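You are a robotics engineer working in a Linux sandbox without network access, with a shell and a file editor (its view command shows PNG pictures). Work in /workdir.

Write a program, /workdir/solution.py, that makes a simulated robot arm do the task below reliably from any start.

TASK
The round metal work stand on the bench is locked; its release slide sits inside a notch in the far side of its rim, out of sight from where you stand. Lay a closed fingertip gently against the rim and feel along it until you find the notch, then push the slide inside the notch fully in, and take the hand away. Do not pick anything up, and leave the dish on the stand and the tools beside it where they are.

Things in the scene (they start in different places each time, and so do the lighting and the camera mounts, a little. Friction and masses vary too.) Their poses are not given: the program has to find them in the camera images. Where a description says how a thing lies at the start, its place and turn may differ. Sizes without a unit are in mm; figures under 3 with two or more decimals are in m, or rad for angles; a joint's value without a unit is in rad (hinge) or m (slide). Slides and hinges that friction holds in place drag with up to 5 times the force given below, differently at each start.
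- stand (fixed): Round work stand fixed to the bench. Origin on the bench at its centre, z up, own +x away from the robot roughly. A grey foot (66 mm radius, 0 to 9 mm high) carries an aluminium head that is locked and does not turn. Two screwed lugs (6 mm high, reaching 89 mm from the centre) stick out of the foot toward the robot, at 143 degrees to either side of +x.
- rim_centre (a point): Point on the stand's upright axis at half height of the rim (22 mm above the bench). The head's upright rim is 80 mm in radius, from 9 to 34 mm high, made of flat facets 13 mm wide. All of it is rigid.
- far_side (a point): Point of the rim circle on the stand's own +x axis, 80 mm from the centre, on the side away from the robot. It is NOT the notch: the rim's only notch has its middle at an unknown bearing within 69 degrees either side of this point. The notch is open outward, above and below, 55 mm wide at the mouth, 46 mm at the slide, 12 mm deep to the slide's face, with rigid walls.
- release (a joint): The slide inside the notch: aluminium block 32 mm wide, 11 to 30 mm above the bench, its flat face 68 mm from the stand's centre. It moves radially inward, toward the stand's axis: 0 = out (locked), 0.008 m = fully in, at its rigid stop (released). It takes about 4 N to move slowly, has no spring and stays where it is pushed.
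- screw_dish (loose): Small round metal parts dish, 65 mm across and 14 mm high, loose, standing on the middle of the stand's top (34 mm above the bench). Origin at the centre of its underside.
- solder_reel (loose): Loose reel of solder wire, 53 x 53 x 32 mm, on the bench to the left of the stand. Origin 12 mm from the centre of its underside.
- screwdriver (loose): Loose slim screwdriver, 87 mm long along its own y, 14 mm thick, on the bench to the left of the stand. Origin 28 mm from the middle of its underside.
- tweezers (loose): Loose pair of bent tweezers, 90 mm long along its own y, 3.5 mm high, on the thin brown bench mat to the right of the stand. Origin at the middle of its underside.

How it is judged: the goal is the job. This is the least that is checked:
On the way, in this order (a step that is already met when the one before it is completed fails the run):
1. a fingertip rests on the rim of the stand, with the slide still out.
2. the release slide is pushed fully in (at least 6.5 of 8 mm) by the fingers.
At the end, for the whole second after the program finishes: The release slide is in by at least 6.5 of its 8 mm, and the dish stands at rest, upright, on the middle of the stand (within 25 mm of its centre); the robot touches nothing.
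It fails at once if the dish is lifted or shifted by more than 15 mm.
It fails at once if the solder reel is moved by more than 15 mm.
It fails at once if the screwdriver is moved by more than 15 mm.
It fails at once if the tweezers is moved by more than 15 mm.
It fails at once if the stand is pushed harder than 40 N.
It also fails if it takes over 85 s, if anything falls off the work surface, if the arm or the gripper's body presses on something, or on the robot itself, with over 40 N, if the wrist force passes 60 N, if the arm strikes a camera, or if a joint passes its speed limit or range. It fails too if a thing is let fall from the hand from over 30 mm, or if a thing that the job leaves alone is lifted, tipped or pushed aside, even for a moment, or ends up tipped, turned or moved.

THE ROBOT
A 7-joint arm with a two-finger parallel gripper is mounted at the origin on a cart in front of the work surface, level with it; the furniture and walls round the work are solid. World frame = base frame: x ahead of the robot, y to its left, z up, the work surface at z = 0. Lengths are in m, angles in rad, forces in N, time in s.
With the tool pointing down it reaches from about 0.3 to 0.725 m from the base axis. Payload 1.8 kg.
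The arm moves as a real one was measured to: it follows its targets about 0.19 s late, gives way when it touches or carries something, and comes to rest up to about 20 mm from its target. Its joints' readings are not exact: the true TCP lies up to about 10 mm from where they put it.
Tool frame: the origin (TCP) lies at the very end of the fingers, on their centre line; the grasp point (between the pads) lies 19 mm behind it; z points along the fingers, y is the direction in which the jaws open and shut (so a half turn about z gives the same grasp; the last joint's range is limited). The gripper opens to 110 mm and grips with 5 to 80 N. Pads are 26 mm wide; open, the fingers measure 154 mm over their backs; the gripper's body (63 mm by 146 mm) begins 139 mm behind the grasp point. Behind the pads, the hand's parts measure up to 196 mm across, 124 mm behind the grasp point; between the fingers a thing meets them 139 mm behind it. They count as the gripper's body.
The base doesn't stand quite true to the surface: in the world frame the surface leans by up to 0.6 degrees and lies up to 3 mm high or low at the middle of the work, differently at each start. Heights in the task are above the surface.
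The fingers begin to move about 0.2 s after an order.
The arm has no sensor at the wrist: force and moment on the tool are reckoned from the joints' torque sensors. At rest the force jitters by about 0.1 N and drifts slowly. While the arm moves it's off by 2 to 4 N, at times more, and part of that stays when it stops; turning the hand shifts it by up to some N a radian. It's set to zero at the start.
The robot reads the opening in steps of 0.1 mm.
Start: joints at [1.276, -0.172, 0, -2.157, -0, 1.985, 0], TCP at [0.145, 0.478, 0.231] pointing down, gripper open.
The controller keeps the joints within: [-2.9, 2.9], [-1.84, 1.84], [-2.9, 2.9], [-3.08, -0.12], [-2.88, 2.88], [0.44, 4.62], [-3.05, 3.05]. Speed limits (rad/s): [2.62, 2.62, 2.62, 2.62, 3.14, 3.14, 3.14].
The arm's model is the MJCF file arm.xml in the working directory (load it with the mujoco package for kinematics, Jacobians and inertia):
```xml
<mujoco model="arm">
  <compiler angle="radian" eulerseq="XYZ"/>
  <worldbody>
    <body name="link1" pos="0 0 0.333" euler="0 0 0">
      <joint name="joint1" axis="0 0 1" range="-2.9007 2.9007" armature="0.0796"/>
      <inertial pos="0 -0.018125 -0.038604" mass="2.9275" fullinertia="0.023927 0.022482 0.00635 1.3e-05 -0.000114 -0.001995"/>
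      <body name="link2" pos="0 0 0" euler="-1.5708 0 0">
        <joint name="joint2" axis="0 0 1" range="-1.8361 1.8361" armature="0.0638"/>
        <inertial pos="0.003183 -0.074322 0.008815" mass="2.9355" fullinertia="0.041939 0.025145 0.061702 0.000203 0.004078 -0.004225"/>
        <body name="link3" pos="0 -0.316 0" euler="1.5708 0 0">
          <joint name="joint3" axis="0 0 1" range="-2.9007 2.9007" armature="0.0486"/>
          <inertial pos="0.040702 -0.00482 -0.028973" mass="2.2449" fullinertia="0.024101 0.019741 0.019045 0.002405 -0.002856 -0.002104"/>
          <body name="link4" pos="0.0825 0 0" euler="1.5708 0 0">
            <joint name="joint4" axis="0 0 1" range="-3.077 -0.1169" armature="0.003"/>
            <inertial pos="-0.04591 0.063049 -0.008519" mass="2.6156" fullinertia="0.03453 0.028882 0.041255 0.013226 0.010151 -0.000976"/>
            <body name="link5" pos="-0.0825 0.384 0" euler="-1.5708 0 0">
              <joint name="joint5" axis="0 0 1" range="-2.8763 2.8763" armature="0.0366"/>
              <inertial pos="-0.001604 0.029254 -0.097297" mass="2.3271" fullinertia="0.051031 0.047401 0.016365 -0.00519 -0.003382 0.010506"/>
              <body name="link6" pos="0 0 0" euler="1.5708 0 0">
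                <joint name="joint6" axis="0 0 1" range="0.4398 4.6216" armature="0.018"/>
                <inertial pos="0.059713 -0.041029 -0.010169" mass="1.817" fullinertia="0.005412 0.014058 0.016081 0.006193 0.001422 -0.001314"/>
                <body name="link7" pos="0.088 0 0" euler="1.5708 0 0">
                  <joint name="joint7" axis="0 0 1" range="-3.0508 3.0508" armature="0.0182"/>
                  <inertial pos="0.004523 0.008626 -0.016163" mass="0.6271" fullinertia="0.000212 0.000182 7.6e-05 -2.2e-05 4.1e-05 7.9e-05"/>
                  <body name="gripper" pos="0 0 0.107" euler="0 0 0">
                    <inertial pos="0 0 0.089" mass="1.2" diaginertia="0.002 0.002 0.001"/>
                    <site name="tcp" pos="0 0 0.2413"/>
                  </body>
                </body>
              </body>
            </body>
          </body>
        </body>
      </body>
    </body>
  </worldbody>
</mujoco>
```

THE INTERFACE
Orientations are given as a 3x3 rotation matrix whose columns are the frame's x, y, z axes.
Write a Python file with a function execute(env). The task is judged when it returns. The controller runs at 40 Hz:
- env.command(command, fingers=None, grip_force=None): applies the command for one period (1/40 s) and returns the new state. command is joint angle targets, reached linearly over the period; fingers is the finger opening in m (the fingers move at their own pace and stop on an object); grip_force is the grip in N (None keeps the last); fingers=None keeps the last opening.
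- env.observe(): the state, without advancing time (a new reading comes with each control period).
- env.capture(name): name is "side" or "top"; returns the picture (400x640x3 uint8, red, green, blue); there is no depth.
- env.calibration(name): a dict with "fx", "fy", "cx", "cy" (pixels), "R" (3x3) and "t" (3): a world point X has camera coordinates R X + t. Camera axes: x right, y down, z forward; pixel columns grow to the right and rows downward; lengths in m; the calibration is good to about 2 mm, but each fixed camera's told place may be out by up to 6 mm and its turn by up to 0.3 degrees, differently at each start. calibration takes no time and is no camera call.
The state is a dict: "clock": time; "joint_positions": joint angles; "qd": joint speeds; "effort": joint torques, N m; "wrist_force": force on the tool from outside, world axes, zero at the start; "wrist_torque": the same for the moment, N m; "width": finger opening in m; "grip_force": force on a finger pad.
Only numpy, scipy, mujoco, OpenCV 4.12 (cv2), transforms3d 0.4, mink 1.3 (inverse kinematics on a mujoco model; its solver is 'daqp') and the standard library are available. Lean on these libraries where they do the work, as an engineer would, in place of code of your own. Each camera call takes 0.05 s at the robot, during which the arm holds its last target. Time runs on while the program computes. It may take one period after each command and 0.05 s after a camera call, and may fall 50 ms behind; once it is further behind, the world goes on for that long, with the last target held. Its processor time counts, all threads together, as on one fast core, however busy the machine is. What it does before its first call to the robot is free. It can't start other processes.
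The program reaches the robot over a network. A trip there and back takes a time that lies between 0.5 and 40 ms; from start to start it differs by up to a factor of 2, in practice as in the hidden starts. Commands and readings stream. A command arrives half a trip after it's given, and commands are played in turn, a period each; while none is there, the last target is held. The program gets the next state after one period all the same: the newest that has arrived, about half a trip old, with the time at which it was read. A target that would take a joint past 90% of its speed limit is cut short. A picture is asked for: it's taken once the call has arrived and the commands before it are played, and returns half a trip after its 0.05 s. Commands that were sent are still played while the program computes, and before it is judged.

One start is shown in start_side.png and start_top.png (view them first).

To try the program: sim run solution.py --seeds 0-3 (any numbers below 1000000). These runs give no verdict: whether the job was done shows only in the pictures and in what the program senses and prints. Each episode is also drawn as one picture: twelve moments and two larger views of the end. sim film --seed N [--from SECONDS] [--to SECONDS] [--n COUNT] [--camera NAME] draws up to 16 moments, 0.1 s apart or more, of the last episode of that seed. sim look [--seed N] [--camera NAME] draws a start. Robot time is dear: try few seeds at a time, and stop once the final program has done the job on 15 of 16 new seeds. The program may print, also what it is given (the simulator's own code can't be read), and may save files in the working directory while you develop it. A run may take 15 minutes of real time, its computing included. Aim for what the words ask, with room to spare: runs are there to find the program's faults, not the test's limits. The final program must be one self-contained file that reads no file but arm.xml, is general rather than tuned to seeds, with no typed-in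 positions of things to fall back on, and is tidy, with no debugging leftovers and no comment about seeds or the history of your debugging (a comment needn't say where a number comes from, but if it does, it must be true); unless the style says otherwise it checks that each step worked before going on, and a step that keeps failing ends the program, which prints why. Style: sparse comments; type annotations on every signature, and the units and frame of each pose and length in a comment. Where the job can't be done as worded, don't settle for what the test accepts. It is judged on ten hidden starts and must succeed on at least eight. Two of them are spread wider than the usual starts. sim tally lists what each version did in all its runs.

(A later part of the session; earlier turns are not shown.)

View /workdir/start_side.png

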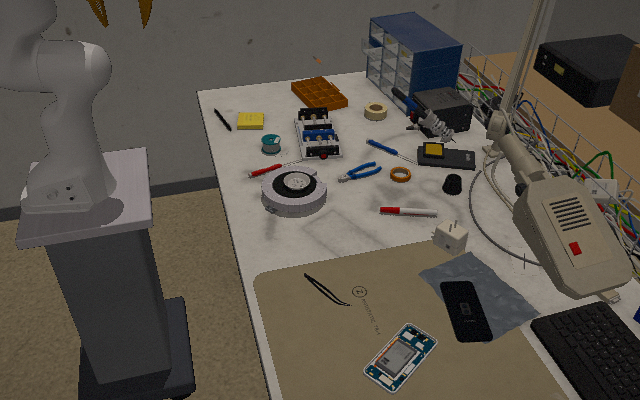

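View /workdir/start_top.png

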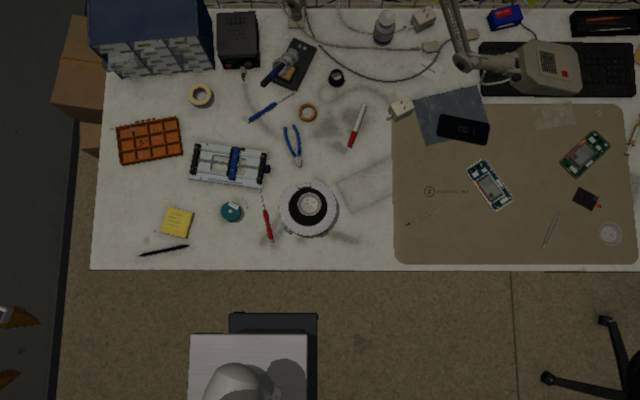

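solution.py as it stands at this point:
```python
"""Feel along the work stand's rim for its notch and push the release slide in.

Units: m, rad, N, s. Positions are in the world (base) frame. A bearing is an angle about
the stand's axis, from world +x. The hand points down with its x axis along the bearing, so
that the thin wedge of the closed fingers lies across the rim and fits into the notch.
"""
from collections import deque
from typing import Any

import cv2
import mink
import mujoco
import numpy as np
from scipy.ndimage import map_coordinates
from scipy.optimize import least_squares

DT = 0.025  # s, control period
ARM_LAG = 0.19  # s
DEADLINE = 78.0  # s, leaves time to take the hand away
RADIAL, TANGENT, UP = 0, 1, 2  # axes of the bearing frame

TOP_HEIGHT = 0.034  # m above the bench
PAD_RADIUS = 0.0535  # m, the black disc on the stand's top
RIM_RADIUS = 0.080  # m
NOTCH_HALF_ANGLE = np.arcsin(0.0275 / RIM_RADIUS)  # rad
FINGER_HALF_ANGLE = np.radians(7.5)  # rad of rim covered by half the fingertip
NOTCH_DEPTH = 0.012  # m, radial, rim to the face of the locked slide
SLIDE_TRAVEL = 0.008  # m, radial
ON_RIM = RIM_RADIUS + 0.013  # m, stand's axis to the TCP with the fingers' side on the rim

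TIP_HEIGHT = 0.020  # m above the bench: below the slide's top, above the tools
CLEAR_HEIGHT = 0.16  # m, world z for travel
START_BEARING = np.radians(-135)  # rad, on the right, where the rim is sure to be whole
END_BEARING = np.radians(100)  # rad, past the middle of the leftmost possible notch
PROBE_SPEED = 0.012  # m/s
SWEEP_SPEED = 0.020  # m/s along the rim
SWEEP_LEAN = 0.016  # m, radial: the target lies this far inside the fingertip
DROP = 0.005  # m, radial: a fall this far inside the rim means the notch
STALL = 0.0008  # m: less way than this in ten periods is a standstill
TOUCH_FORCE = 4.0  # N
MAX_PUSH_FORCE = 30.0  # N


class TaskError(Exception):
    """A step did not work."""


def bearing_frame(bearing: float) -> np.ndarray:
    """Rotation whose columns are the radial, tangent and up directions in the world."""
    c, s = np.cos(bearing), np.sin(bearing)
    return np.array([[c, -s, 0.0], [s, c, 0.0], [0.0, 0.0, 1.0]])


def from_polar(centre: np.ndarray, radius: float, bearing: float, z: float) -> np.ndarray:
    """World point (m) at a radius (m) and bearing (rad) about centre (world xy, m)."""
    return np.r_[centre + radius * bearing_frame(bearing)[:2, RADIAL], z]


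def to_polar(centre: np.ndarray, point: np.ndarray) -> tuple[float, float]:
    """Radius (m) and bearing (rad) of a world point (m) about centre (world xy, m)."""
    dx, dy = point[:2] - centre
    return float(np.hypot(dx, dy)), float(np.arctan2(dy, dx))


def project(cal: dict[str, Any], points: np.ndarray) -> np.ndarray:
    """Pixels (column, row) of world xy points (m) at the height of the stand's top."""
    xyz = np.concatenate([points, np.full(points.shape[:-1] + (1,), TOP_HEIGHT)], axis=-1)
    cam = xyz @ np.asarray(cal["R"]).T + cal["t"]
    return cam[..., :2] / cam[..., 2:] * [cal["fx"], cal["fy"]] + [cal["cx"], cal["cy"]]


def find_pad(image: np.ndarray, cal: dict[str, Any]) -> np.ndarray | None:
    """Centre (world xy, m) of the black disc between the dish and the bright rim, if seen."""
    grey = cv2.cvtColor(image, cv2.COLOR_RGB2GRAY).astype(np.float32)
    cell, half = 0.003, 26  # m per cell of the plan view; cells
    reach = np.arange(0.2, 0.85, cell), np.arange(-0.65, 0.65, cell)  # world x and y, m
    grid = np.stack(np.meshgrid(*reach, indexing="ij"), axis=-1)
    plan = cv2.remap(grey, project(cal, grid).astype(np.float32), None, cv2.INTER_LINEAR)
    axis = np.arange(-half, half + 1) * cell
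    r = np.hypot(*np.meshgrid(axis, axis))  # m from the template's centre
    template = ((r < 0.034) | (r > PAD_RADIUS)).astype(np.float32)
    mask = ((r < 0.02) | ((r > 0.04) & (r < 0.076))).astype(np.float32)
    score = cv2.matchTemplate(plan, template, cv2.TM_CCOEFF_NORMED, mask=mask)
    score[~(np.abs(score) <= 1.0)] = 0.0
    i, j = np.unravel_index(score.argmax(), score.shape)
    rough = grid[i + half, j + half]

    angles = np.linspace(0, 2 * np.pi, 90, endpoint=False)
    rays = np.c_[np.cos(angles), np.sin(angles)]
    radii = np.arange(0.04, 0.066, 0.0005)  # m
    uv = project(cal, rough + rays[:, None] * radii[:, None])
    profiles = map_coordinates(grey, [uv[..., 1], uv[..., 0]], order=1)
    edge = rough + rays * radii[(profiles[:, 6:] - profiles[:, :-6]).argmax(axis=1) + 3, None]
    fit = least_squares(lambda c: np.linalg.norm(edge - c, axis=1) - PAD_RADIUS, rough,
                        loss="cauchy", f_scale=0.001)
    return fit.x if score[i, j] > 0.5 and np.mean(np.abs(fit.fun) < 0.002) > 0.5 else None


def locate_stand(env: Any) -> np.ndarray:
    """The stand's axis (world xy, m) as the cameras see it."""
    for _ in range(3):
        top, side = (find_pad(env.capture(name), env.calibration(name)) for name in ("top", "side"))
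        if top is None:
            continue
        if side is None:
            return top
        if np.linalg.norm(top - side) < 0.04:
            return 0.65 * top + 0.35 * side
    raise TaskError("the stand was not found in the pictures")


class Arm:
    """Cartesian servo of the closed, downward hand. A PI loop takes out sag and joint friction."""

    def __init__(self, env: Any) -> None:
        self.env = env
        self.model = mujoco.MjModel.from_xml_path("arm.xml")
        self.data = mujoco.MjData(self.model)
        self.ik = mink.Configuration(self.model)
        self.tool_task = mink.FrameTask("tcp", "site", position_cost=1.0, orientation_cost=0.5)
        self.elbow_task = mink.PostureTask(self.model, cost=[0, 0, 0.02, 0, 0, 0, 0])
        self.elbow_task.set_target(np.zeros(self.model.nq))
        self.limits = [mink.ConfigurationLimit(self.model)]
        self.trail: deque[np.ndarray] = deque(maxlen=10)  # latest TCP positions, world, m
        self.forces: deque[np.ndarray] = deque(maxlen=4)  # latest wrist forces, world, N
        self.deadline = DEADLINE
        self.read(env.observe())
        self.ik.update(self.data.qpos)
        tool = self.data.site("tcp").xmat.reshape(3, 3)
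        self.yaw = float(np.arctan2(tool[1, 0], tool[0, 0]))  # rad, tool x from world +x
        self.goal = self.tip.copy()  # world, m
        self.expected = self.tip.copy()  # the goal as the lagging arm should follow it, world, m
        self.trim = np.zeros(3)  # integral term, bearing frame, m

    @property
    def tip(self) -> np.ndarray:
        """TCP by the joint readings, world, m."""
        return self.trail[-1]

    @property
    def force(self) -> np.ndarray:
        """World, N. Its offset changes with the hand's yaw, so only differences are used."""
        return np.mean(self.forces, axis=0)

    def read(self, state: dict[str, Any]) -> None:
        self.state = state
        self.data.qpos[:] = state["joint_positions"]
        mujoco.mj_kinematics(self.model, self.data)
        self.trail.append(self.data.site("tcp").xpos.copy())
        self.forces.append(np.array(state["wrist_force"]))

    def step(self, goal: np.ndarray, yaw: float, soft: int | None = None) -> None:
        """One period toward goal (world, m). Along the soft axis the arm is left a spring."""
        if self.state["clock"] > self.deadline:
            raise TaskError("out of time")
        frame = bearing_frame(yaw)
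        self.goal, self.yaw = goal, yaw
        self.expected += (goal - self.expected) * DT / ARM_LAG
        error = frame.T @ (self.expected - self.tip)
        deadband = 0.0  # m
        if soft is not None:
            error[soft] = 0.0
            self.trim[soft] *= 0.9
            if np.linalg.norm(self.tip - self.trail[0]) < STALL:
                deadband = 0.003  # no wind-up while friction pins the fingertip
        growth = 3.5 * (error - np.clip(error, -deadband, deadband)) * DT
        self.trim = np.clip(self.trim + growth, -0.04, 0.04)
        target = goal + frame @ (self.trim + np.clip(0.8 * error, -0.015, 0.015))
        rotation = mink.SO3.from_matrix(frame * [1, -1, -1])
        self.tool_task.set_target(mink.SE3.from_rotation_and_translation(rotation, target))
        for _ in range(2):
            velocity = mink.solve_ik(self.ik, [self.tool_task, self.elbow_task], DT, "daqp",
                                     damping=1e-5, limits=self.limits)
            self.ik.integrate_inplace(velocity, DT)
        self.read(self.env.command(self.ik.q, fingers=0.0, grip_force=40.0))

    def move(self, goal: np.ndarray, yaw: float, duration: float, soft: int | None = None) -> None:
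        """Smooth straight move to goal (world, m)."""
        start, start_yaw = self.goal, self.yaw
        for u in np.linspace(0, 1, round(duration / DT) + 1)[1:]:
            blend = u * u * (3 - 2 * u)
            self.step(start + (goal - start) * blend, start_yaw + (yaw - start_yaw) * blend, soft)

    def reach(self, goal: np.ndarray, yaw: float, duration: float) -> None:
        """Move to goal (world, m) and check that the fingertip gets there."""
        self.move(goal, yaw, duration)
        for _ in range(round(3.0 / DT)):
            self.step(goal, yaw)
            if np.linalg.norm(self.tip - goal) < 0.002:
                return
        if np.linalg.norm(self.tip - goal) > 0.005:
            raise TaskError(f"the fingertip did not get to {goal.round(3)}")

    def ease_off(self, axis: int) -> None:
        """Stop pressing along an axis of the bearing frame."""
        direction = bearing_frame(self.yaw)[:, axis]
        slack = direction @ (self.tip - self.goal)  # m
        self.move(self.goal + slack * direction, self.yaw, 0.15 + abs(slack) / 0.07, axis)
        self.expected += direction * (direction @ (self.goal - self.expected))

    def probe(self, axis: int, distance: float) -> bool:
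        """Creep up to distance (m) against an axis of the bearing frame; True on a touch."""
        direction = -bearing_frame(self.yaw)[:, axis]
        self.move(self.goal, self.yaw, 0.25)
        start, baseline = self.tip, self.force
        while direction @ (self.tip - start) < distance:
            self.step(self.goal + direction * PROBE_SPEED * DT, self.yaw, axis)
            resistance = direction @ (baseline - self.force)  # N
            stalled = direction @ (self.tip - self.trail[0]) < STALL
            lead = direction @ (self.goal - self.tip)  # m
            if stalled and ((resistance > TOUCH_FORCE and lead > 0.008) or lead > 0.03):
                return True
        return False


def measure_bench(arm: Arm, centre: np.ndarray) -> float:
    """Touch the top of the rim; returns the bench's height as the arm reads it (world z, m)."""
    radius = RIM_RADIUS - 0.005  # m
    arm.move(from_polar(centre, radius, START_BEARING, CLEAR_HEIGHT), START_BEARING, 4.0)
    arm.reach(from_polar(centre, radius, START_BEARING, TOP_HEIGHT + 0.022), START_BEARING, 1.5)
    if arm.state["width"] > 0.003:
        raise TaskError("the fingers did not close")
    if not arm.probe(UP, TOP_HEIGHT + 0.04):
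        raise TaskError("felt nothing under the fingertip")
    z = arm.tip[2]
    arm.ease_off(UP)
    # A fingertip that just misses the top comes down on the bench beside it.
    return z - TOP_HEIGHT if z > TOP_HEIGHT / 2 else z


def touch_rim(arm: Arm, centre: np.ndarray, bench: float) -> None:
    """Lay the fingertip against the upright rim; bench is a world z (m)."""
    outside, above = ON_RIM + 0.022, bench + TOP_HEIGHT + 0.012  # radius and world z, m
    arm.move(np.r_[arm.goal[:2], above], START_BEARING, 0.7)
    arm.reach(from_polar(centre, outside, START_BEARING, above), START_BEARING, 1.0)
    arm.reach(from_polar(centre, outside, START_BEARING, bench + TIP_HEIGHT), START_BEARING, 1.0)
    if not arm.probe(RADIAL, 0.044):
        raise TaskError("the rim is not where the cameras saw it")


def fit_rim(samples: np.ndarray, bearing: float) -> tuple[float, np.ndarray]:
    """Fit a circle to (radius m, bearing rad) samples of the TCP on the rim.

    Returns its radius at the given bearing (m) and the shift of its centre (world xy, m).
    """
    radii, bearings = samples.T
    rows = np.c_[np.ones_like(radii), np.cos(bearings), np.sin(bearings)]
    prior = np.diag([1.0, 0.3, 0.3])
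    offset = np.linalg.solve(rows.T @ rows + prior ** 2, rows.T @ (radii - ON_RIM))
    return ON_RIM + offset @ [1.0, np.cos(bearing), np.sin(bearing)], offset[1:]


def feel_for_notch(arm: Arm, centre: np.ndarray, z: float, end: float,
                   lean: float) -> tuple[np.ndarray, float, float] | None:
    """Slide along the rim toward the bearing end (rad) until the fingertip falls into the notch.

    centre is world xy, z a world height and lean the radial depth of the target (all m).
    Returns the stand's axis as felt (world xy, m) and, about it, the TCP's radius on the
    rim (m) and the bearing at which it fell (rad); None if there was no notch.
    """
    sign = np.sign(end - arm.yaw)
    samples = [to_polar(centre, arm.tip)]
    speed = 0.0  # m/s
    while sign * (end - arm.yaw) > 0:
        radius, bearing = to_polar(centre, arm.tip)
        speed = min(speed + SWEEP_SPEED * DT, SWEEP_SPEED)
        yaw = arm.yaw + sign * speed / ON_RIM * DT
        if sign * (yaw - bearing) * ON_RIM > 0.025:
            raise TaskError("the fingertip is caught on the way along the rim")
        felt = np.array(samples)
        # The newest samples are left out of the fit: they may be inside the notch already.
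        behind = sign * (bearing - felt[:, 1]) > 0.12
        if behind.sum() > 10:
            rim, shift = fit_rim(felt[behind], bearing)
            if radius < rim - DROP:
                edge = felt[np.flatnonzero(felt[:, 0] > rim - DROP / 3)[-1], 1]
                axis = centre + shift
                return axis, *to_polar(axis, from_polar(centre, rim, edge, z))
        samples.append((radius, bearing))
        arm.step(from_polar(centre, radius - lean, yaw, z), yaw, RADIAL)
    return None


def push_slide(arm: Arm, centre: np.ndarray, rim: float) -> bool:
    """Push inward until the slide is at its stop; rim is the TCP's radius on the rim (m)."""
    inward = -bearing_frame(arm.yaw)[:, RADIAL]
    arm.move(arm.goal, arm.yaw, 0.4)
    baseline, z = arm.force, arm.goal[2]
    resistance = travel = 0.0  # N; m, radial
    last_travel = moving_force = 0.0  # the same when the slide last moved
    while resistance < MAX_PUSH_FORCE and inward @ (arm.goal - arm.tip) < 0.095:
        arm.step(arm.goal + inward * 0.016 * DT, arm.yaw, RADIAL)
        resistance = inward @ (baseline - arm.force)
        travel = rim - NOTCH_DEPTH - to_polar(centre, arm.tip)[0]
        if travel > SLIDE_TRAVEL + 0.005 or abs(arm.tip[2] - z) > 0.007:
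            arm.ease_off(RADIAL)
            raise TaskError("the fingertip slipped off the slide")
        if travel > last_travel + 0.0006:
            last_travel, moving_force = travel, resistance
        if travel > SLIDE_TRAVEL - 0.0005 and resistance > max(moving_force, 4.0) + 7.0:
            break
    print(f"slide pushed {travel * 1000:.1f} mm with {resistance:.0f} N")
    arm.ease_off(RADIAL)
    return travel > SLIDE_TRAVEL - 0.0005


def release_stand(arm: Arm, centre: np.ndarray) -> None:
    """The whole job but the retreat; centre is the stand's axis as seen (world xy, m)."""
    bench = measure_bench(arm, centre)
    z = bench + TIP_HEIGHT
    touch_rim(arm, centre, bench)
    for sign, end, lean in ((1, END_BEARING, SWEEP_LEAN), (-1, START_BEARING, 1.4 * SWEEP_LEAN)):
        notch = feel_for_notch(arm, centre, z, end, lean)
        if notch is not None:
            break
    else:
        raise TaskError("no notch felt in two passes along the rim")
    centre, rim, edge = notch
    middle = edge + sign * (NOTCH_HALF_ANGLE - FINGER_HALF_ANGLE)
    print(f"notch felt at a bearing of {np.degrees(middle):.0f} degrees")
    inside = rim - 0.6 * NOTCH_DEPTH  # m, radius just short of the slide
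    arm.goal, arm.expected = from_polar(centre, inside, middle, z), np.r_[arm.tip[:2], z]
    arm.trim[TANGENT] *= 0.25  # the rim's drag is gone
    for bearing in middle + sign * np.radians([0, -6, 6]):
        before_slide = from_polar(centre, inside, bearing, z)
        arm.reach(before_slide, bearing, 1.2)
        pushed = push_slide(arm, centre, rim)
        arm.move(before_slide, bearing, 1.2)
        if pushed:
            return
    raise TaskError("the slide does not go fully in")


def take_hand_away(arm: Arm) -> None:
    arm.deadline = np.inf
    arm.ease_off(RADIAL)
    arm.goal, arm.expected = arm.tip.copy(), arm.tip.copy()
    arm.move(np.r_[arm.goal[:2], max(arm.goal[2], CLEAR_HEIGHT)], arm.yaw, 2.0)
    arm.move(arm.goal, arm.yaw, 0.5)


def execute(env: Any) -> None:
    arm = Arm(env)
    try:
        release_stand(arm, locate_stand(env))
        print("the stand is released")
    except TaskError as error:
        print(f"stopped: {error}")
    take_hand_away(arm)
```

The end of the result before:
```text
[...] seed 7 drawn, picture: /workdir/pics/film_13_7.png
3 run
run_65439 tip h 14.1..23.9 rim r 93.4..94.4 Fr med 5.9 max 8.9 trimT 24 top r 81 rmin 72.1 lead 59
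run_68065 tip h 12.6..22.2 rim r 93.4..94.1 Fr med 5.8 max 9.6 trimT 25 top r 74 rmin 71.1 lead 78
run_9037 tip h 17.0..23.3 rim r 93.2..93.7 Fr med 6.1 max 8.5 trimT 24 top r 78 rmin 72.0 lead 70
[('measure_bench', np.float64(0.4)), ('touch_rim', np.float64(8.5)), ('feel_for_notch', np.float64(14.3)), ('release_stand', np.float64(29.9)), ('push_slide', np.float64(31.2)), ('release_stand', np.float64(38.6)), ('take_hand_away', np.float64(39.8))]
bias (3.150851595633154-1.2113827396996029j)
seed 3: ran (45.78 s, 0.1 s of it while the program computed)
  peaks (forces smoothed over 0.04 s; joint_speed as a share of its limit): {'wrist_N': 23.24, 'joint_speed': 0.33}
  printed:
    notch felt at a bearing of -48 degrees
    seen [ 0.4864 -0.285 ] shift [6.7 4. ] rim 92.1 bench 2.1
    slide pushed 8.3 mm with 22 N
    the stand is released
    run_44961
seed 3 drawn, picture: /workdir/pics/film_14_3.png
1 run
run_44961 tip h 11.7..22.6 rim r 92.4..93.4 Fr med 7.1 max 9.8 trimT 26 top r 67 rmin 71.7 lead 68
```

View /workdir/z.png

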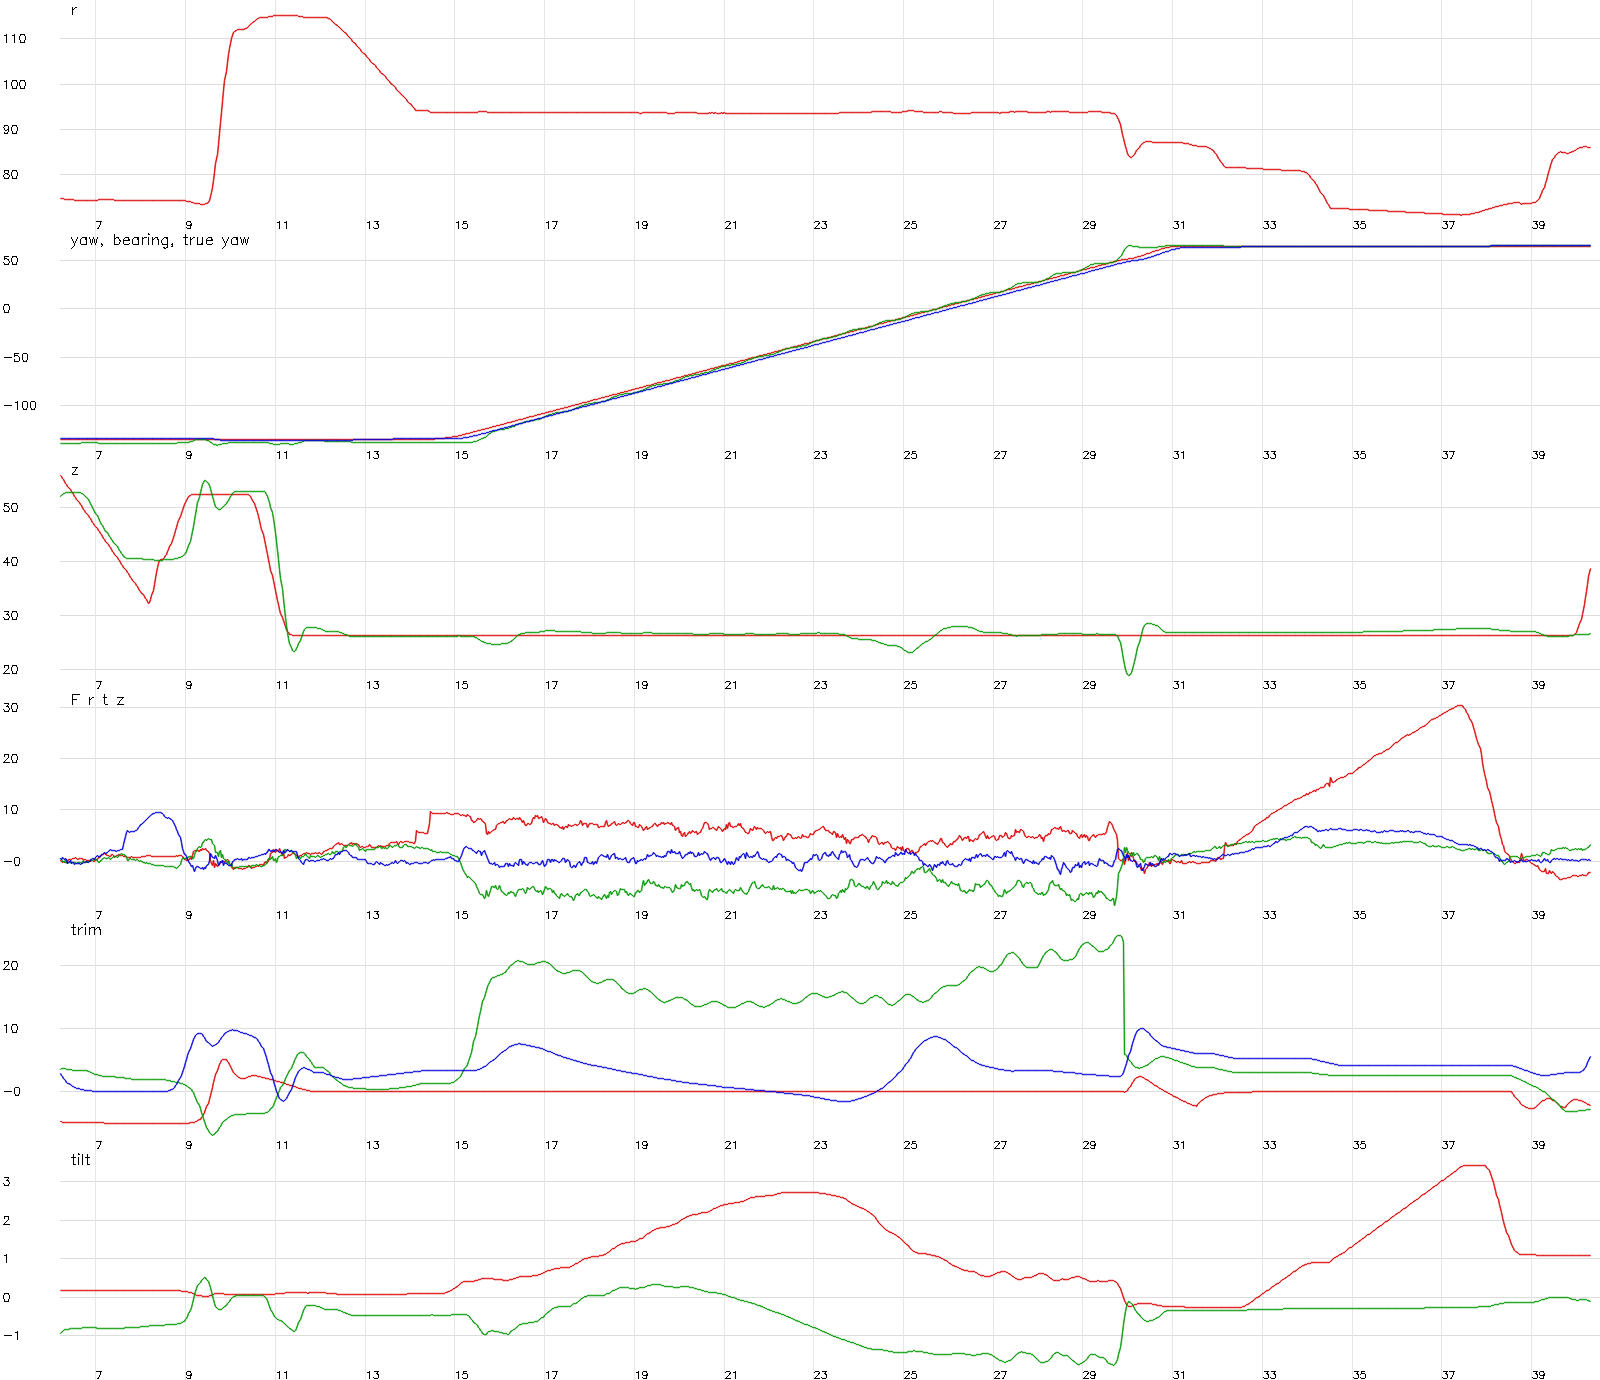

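```bash
cd /workdir; python - <<'E'
s=open('solution.py').read()
def rep(a,b):
    global s
    assert s.count(a)==1,a
    s=s.replace(a,b)
rep("arm.tip)[0]\n        if travel","arm.tip)[0] - GIVE * resistance\n        if travel")
rep("MAX_PUSH_FORCE = 30.0  # N\n","MAX_PUSH_FORCE = 30.0  # N\nGIVE = 0.00006  # m/N, radial: elastic give of hand and contact that the joints read as travel\nRELEASED = 0.0065  # m, radial: least travel of the slide that counts as its stop\n")
rep("last_travel + 0.0006","last_travel + 0.0012")
rep("travel > SLIDE_TRAVEL - 0.0005 and","travel > RELEASED and")
rep("return travel > SLIDE_TRAVEL - 0.0005","return travel > RELEASED")
rep("SLIDE_TRAVEL + 0.005","SLIDE_TRAVEL + 0.004")
rep('''"""Push inward until the slide is at its stop; rim is the TCP's radius on the rim (m)."""''','''"""Push until the slide is at its stop; rim is the TCP's radius (m) about centre (world xy, m)."""''')
rep('''"""Touch the top of the rim; returns the bench's height as the arm reads it (world z, m)."""''','''"""Touch the top of the stand at centre (world xy, m); returns the bench's world z (m) as felt."""''')
rep('''"""Lay the fingertip against the upright rim; bench is a world z (m)."""''','''"""Lay the fingertip against the upright rim; centre is world xy and bench a world z (m)."""''')
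open('solution.py','w').write(s)
E
cat solution.py; sim run solution.py --seeds 100-107
```

```text
"""Feel along the work stand's rim for its notch and push the release slide in.

Units: m, rad, N, s. Positions are in the world (base) frame. A bearing is an angle about
the stand's axis, from world +x. The hand points down with its x axis along the bearing, so
that the thin wedge of the closed fingers lies across the rim and fits into the notch.
"""
from collections import deque
from typing import Any

import cv2
import mink
import mujoco
import numpy as np
from scipy.ndimage import map_coordinates
from scipy.optimize import least_squares

DT = 0.025  # s, control period
ARM_LAG = 0.19  # s
DEADLINE = 78.0  # s, leaves time to take the hand away
RADIAL, TANGENT, UP = 0, 1, 2  # axes of the bearing frame

TOP_HEIGHT = 0.034  # m above the bench
PAD_RADIUS = 0.0535  # m, the black disc on the stand's top
RIM_RADIUS = 0.080  # m
NOTCH_HALF_ANGLE = np.arcsin(0.0275 / RIM_RADIUS)  # rad
FINGER_HALF_ANGLE = np.radians(7.5)  # rad of rim covered by half the fingertip
NOTCH_DEPTH = 0.012  # m, radial, rim to the face of the locked slide
SLIDE_TRAVEL = 0.008  # m, radial
ON_RIM = RIM_RADIUS + 0.013  # m, stand's axis to the TCP with the fingers' side on the rim

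TIP_HEIGHT = 0.020  # m above the bench: below the slide's top, above the tools
CLEAR_HEIGHT = 0.16  # m, world z for travel
START_BEARING = np.radians(-135)  # rad, on the right, where the rim is sure to be whole
END_BEARING = np.radians(100)  # rad, past the middle of the leftmost possible notch
PROBE_SPEED = 0.012  # m/s
SWEEP_SPEED = 0.020  # m/s along the rim
SWEEP_LEAN = 0.016  # m, radial: the target lies this far inside the fingertip
DROP = 0.005  # m, radial: a fall this far inside the rim means the notch
STALL = 0.0008  # m: less way than this in ten periods is a standstill
TOUCH_FORCE = 4.0  # N
MAX_PUSH_FORCE = 30.0  # N
GIVE = 0.00006  # m/N, radial: elastic give of hand and contact that the joints read as travel
RELEASED = 0.0065  # m, radial: least travel of the slide that counts as its stop


class TaskError(Exception):
    """A step did not work."""


def bearing_frame(bearing: float) -> np.ndarray:
    """Rotation whose columns are the radial, tangent and up directions in the world."""
    c, s = np.cos(bearing), np.sin(bearing)
    return np.array([[c, -s, 0.0], [s, c, 0.0], [0.0, 0.0, 1.0]])


def from_polar(centre: np.ndarray, radius: float, bearing: float, z: float) -> np.ndarray:
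    """World point (m) at a radius (m) and bearing (rad) about centre (world xy, m)."""
    return np.r_[centre + radius * bearing_frame(bearing)[:2, RADIAL], z]


def to_polar(centre: np.ndarray, point: np.ndarray) -> tuple[float, float]:
    """Radius (m) and bearing (rad) of a world point (m) about centre (world xy, m)."""
    dx, dy = point[:2] - centre
    return float(np.hypot(dx, dy)), float(np.arctan2(dy, dx))


def project(cal: dict[str, Any], points: np.ndarray) -> np.ndarray:
    """Pixels (column, row) of world xy points (m) at the height of the stand's top."""
    xyz = np.concatenate([points, np.full(points.shape[:-1] + (1,), TOP_HEIGHT)], axis=-1)
    cam = xyz @ np.asarray(cal["R"]).T + cal["t"]
    return cam[..., :2] / cam[..., 2:] * [cal["fx"], cal["fy"]] + [cal["cx"], cal["cy"]]


def find_pad(image: np.ndarray, cal: dict[str, Any]) -> np.ndarray | None:
    """Centre (world xy, m) of the black disc between the dish and the bright rim, if seen."""
    grey = cv2.cvtColor(image, cv2.COLOR_RGB2GRAY).astype(np.float32)
    cell, half = 0.003, 26  # m per cell of the plan view; cells
    reach = np.arange(0.2, 0.85, cell), np.arange(-0.65, 0.65, cell)  # world x and y, m
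    grid = np.stack(np.meshgrid(*reach, indexing="ij"), axis=-1)
    plan = cv2.remap(grey, project(cal, grid).astype(np.float32), None, cv2.INTER_LINEAR)
    axis = np.arange(-half, half + 1) * cell
    r = np.hypot(*np.meshgrid(axis, axis))  # m from the template's centre
    template = ((r < 0.034) | (r > PAD_RADIUS)).astype(np.float32)
    mask = ((r < 0.02) | ((r > 0.04) & (r < 0.076))).astype(np.float32)
    score = cv2.matchTemplate(plan, template, cv2.TM_CCOEFF_NORMED, mask=mask)
    score[~(np.abs(score) <= 1.0)] = 0.0
    i, j = np.unravel_index(score.argmax(), score.shape)
    rough = grid[i + half, j + half]

    angles = np.linspace(0, 2 * np.pi, 90, endpoint=False)
    rays = np.c_[np.cos(angles), np.sin(angles)]
    radii = np.arange(0.04, 0.066, 0.0005)  # m
    uv = project(cal, rough + rays[:, None] * radii[:, None])
    profiles = map_coordinates(grey, [uv[..., 1], uv[..., 0]], order=1)
    edge = rough + rays * radii[(profiles[:, 6:] - profiles[:, :-6]).argmax(axis=1) + 3, None]
    fit = least_squares(lambda c: np.linalg.norm(edge - c, axis=1) - PAD_RADIUS, rough,
                        loss="cauchy", f_scale=0.001)
    return fit.x if score[i, j] > 0.5 and np.mean(np.abs(fit.fun) < 0.002) > 0.5 else None


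def locate_stand(env: Any) -> np.ndarray:
    """The stand's axis (world xy, m) as the cameras see it."""
    for _ in range(3):
        top, side = (find_pad(env.capture(name), env.calibration(name)) for name in ("top", "side"))
        if top is None:
            continue
        if side is None:
            return top
        if np.linalg.norm(top - side) < 0.04:
            return 0.65 * top + 0.35 * side
    raise TaskError("the stand was not found in the pictures")


class Arm:
    """Cartesian servo of the closed, downward hand. A PI loop takes out sag and joint friction."""

    def __init__(self, env: Any) -> None:
        self.env = env
        self.model = mujoco.MjModel.from_xml_path("arm.xml")
        self.data = mujoco.MjData(self.model)
        self.ik = mink.Configuration(self.model)
        self.tool_task = mink.FrameTask("tcp", "site", position_cost=1.0, orientation_cost=0.5)
        self.elbow_task = mink.PostureTask(self.model, cost=[0, 0, 0.02, 0, 0, 0, 0])
        self.elbow_task.set_target(np.zeros(self.model.nq))
        self.limits = [mink.ConfigurationLimit(self.model)]
        self.trail: deque[np.ndarray] = deque(maxlen=10)  # latest TCP positions, world, m
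        self.forces: deque[np.ndarray] = deque(maxlen=4)  # latest wrist forces, world, N
        self.deadline = DEADLINE
        self.read(env.observe())
        self.ik.update(self.data.qpos)
        tool = self.data.site("tcp").xmat.reshape(3, 3)
        self.yaw = float(np.arctan2(tool[1, 0], tool[0, 0]))  # rad, tool x from world +x
        self.goal = self.tip.copy()  # world, m
        self.expected = self.tip.copy()  # the goal as the lagging arm should follow it, world, m
        self.trim = np.zeros(3)  # integral term, bearing frame, m

    @property
    def tip(self) -> np.ndarray:
        """TCP by the joint readings, world, m."""
        return self.trail[-1]

    @property
    def force(self) -> np.ndarray:
        """World, N. Its offset changes with the hand's yaw, so only differences are used."""
        return np.mean(self.forces, axis=0)

    def read(self, state: dict[str, Any]) -> None:
        self.state = state
        self.data.qpos[:] = state["joint_positions"]
        mujoco.mj_kinematics(self.model, self.data)
        self.trail.append(self.data.site("tcp").xpos.copy())
        self.forces.append(np.array(state["wrist_force"]))

    def step(self, goal: np.ndarray, yaw: float, soft: int | None = None) -> None:
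        """One period toward goal (world, m). Along the soft axis the arm is left a spring."""
        if self.state["clock"] > self.deadline:
            raise TaskError("out of time")
        frame = bearing_frame(yaw)
        self.goal, self.yaw = goal, yaw
        self.expected += (goal - self.expected) * DT / ARM_LAG
        error = frame.T @ (self.expected - self.tip)
        deadband = 0.0  # m
        if soft is not None:
            error[soft] = 0.0
            self.trim[soft] *= 0.9
            if np.linalg.norm(self.tip - self.trail[0]) < STALL:
                deadband = 0.003  # no wind-up while friction pins the fingertip
        growth = 3.5 * (error - np.clip(error, -deadband, deadband)) * DT
        self.trim = np.clip(self.trim + growth, -0.04, 0.04)
        target = goal + frame @ (self.trim + np.clip(0.8 * error, -0.015, 0.015))
        rotation = mink.SO3.from_matrix(frame * [1, -1, -1])
        self.tool_task.set_target(mink.SE3.from_rotation_and_translation(rotation, target))
        for _ in range(2):
            velocity = mink.solve_ik(self.ik, [self.tool_task, self.elbow_task], DT, "daqp",
                                     damping=1e-5, limits=self.limits)
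            self.ik.integrate_inplace(velocity, DT)
        self.read(self.env.command(self.ik.q, fingers=0.0, grip_force=40.0))

    def move(self, goal: np.ndarray, yaw: float, duration: float, soft: int | None = None) -> None:
        """Smooth straight move to goal (world, m)."""
        start, start_yaw = self.goal, self.yaw
        for u in np.linspace(0, 1, round(duration / DT) + 1)[1:]:
            blend = u * u * (3 - 2 * u)
            self.step(start + (goal - start) * blend, start_yaw + (yaw - start_yaw) * blend, soft)

    def reach(self, goal: np.ndarray, yaw: float, duration: float) -> None:
        """Move to goal (world, m) and check that the fingertip gets there."""
        self.move(goal, yaw, duration)
        for _ in range(round(3.0 / DT)):
            self.step(goal, yaw)
            if np.linalg.norm(self.tip - goal) < 0.002:
                return
        if np.linalg.norm(self.tip - goal) > 0.005:
            raise TaskError(f"the fingertip did not get to {goal.round(3)}")

    def ease_off(self, axis: int) -> None:
        """Stop pressing along an axis of the bearing frame."""
        direction = bearing_frame(self.yaw)[:, axis]
        slack = direction @ (self.tip - self.goal)  # m
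        self.move(self.goal + slack * direction, self.yaw, 0.15 + abs(slack) / 0.07, axis)
        self.expected += direction * (direction @ (self.goal - self.expected))

    def probe(self, axis: int, distance: float) -> bool:
        """Creep up to distance (m) against an axis of the bearing frame; True on a touch."""
        direction = -bearing_frame(self.yaw)[:, axis]
        self.move(self.goal, self.yaw, 0.25)
        start, baseline = self.tip, self.force
        while direction @ (self.tip - start) < distance:
            self.step(self.goal + direction * PROBE_SPEED * DT, self.yaw, axis)
            resistance = direction @ (baseline - self.force)  # N
            stalled = direction @ (self.tip - self.trail[0]) < STALL
            lead = direction @ (self.goal - self.tip)  # m
            if stalled and ((resistance > TOUCH_FORCE and lead > 0.008) or lead > 0.03):
                return True
        return False


def measure_bench(arm: Arm, centre: np.ndarray) -> float:
    """Touch the top of the stand at centre (world xy, m); returns the bench's world z (m) as felt."""
    radius = RIM_RADIUS - 0.005  # m
    arm.move(from_polar(centre, radius, START_BEARING, CLEAR_HEIGHT), START_BEARING, 4.0)
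    arm.reach(from_polar(centre, radius, START_BEARING, TOP_HEIGHT + 0.022), START_BEARING, 1.5)
    if arm.state["width"] > 0.003:
        raise TaskError("the fingers did not close")
    if not arm.probe(UP, TOP_HEIGHT + 0.04):
        raise TaskError("felt nothing under the fingertip")
    z = arm.tip[2]
    arm.ease_off(UP)
    # A fingertip that just misses the top comes down on the bench beside it.
    return z - TOP_HEIGHT if z > TOP_HEIGHT / 2 else z


def touch_rim(arm: Arm, centre: np.ndarray, bench: float) -> None:
    """Lay the fingertip against the upright rim; centre is world xy and bench a world z (m)."""
    outside, above = ON_RIM + 0.022, bench + TOP_HEIGHT + 0.012  # radius and world z, m
    arm.move(np.r_[arm.goal[:2], above], START_BEARING, 0.7)
    arm.reach(from_polar(centre, outside, START_BEARING, above), START_BEARING, 1.0)
    arm.reach(from_polar(centre, outside, START_BEARING, bench + TIP_HEIGHT), START_BEARING, 1.0)
    if not arm.probe(RADIAL, 0.044):
        raise TaskError("the rim is not where the cameras saw it")


def fit_rim(samples: np.ndarray, bearing: float) -> tuple[float, np.ndarray]:
    """Fit a circle to (radius m, bearing rad) samples of the TCP on the rim.

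    Returns its radius at the given bearing (m) and the shift of its centre (world xy, m).
    """
    radii, bearings = samples.T
    rows = np.c_[np.ones_like(radii), np.cos(bearings), np.sin(bearings)]
    prior = np.diag([1.0, 0.3, 0.3])
    offset = np.linalg.solve(rows.T @ rows + prior ** 2, rows.T @ (radii - ON_RIM))
    return ON_RIM + offset @ [1.0, np.cos(bearing), np.sin(bearing)], offset[1:]


def feel_for_notch(arm: Arm, centre: np.ndarray, z: float, end: float,
                   lean: float) -> tuple[np.ndarray, float, float] | None:
    """Slide along the rim toward the bearing end (rad) until the fingertip falls into the notch.

    centre is world xy, z a world height and lean the radial depth of the target (all m).
    Returns the stand's axis as felt (world xy, m) and, about it, the TCP's radius on the
    rim (m) and the bearing at which it fell (rad); None if there was no notch.
    """
    sign = np.sign(end - arm.yaw)
    samples = [to_polar(centre, arm.tip)]
    speed = 0.0  # m/s
    while sign * (end - arm.yaw) > 0:
        radius, bearing = to_polar(centre, arm.tip)
        speed = min(speed + SWEEP_SPEED * DT, SWEEP_SPEED)
        yaw = arm.yaw + sign * speed / ON_RIM * DT
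        if sign * (yaw - bearing) * ON_RIM > 0.025:
            raise TaskError("the fingertip is caught on the way along the rim")
        felt = np.array(samples)
        # The newest samples are left out of the fit: they may be inside the notch already.
        behind = sign * (bearing - felt[:, 1]) > 0.12
        if behind.sum() > 10:
            rim, shift = fit_rim(felt[behind], bearing)
            if radius < rim - DROP:
                edge = felt[np.flatnonzero(felt[:, 0] > rim - DROP / 3)[-1], 1]
                axis = centre + shift
                return axis, *to_polar(axis, from_polar(centre, rim, edge, z))
        samples.append((radius, bearing))
        arm.step(from_polar(centre, radius - lean, yaw, z), yaw, RADIAL)
    return None


def push_slide(arm: Arm, centre: np.ndarray, rim: float) -> bool:
    """Push until the slide is at its stop; rim is the TCP's radius (m) about centre (world xy, m)."""
    inward = -bearing_frame(arm.yaw)[:, RADIAL]
    arm.move(arm.goal, arm.yaw, 0.4)
    baseline, z = arm.force, arm.goal[2]
    resistance = travel = 0.0  # N; m, radial
    last_travel = moving_force = 0.0  # the same when the slide last moved
    while resistance < MAX_PUSH_FORCE and inward @ (arm.goal - arm.tip) < 0.095:
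        arm.step(arm.goal + inward * 0.016 * DT, arm.yaw, RADIAL)
        resistance = inward @ (baseline - arm.force)
        travel = rim - NOTCH_DEPTH - to_polar(centre, arm.tip)[0] - GIVE * resistance
        if travel > SLIDE_TRAVEL + 0.004 or abs(arm.tip[2] - z) > 0.007:
            arm.ease_off(RADIAL)
            raise TaskError("the fingertip slipped off the slide")
        if travel > last_travel + 0.0012:
            last_travel, moving_force = travel, resistance
        if travel > RELEASED and resistance > max(moving_force, 4.0) + 7.0:
            break
    print(f"slide pushed {travel * 1000:.1f} mm with {resistance:.0f} N")
    arm.ease_off(RADIAL)
    return travel > RELEASED


def release_stand(arm: Arm, centre: np.ndarray) -> None:
    """The whole job but the retreat; centre is the stand's axis as seen (world xy, m)."""
    bench = measure_bench(arm, centre)
    z = bench + TIP_HEIGHT
    touch_rim(arm, centre, bench)
    for sign, end, lean in ((1, END_BEARING, SWEEP_LEAN), (-1, START_BEARING, 1.4 * SWEEP_LEAN)):
        notch = feel_for_notch(arm, centre, z, end, lean)
        if notch is not None:
            break
    else:
        raise TaskError("no notch felt in two passes along the rim")
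    centre, rim, edge = notch
    middle = edge + sign * (NOTCH_HALF_ANGLE - FINGER_HALF_ANGLE)
    print(f"notch felt at a bearing of {np.degrees(middle):.0f} degrees")
    inside = rim - 0.6 * NOTCH_DEPTH  # m, radius just short of the slide
    arm.goal, arm.expected = from_polar(centre, inside, middle, z), np.r_[arm.tip[:2], z]
    arm.trim[TANGENT] *= 0.25  # the rim's drag is gone
    for bearing in middle + sign * np.radians([0, -6, 6]):
        before_slide = from_polar(centre, inside, bearing, z)
        arm.reach(before_slide, bearing, 1.2)
        pushed = push_slide(arm, centre, rim)
        arm.move(before_slide, bearing, 1.2)
        if pushed:
            return
    raise TaskError("the slide does not go fully in")


def take_hand_away(arm: Arm) -> None:
    arm.deadline = np.inf
    arm.ease_off(RADIAL)
    arm.goal, arm.expected = arm.tip.copy(), arm.tip.copy()
    arm.move(np.r_[arm.goal[:2], max(arm.goal[2], CLEAR_HEIGHT)], arm.yaw, 2.0)
    arm.move(arm.goal, arm.yaw, 0.5)


def execute(env: Any) -> None:
    arm = Arm(env)
    try:
        release_stand(arm, locate_stand(env))
        print("the stand is released")
    except TaskError as error:
        print(f"stopped: {error}")
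    take_hand_away(arm)
seed 100: ran (42.82 s, 0.24 s of it while the program computed)
  peaks (forces smoothed over 0.04 s; joint_speed as a share of its limit): {'wrist_N': 15.57, 'joint_speed': 0.36}
  printed:
    notch felt at a bearing of 47 degrees
    slide pushed 8.2 mm with 16 N
    the stand is released
seed 101: ran (37.57 s, 0.28 s of it while the program computed)
  peaks (forces smoothed over 0.04 s; joint_speed as a share of its limit): {'wrist_N': 21.73, 'joint_speed': 0.41}
  printed:
    notch felt at a bearing of -28 degrees
    slide pushed 7.8 mm with 20 N
    the stand is released
seed 102: ran (41.04 s, 0.21 s of it while the program computed)
  peaks (forces smoothed over 0.04 s; joint_speed as a share of its limit): {'wrist_N': 19.89, 'joint_speed': 0.39}
  printed:
    notch felt at a bearing of 20 degrees
    slide pushed 8.1 mm with 19 N
    the stand is released
seed 103: ran (42.68 s, 0.07 s of it while the program computed)
  peaks (forces smoothed over 0.04 s; joint_speed as a share of its limit): {'wrist_N': 14.33, 'joint_speed': 0.34}
  printed:
    notch felt at a bearing of 65 degrees
    slide pushed 7.2 mm with 15 N
    the stand is released
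seed 104: ran (36.62 s, 0.1 s of it while the program computed)
  peaks (forces smoothed over 0.04 s; joint_speed as a share of its limit): {'wrist_N': 22.16, 'joint_speed': 0.41}
  printed:
    notch felt at a bearing of -37 degrees
    slide pushed 8.4 mm with 20 N
    the stand is released
seed 105: ran (37.91 s, 0.18 s of it while the program computed)
  peaks (forces smoothed over 0.04 s; joint_speed as a share of its limit): {'wrist_N': 22.39, 'joint_speed': 0.35}
  printed:
    notch felt at a bearing of -11 degrees
    slide pushed 6.6 mm with 20 N
    the stand is released
seed 106: ran (44.57 s, 0.17 s of it while the program computed)
  peaks (forces smoothed over 0.04 s; joint_speed as a share of its limit): {'wrist_N': 20.85, 'joint_speed': 0.38}
  printed:
    notch felt at a bearing of 63 degrees
    slide pushed 8.1 mm with 21 N
    the stand is released
seed 107: ran (39.73 s, 0.17 s of it while the program computed)
  peaks (forces smoothed over 0.04 s; joint_speed as a share of its limit): {'wrist_N': 22.57, 'joint_speed': 0.41}
  printed:
    notch felt at a bearing of -2 degrees
    slide pushed 8.3 mm with 19 N
    the stand is released
seed 100 drawn, picture: /workdir/pics/film_22_100.png
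seed 101 drawn, picture: /workdir/pics/film_22_101.png
seed 102 drawn, picture: /workdir/pics/film_22_102.png
seed 103 drawn, picture: /workdir/pics/film_22_103.png
seed 104 drawn, picture: /workdir/pics/film_22_104.png
seed 105 drawn, picture: /workdir/pics/film_22_105.png
seed 106 drawn, picture: /workdir/pics/film_22_106.png
seed 107 drawn, picture: /workdir/pics/film_22_107.png
8 run
```

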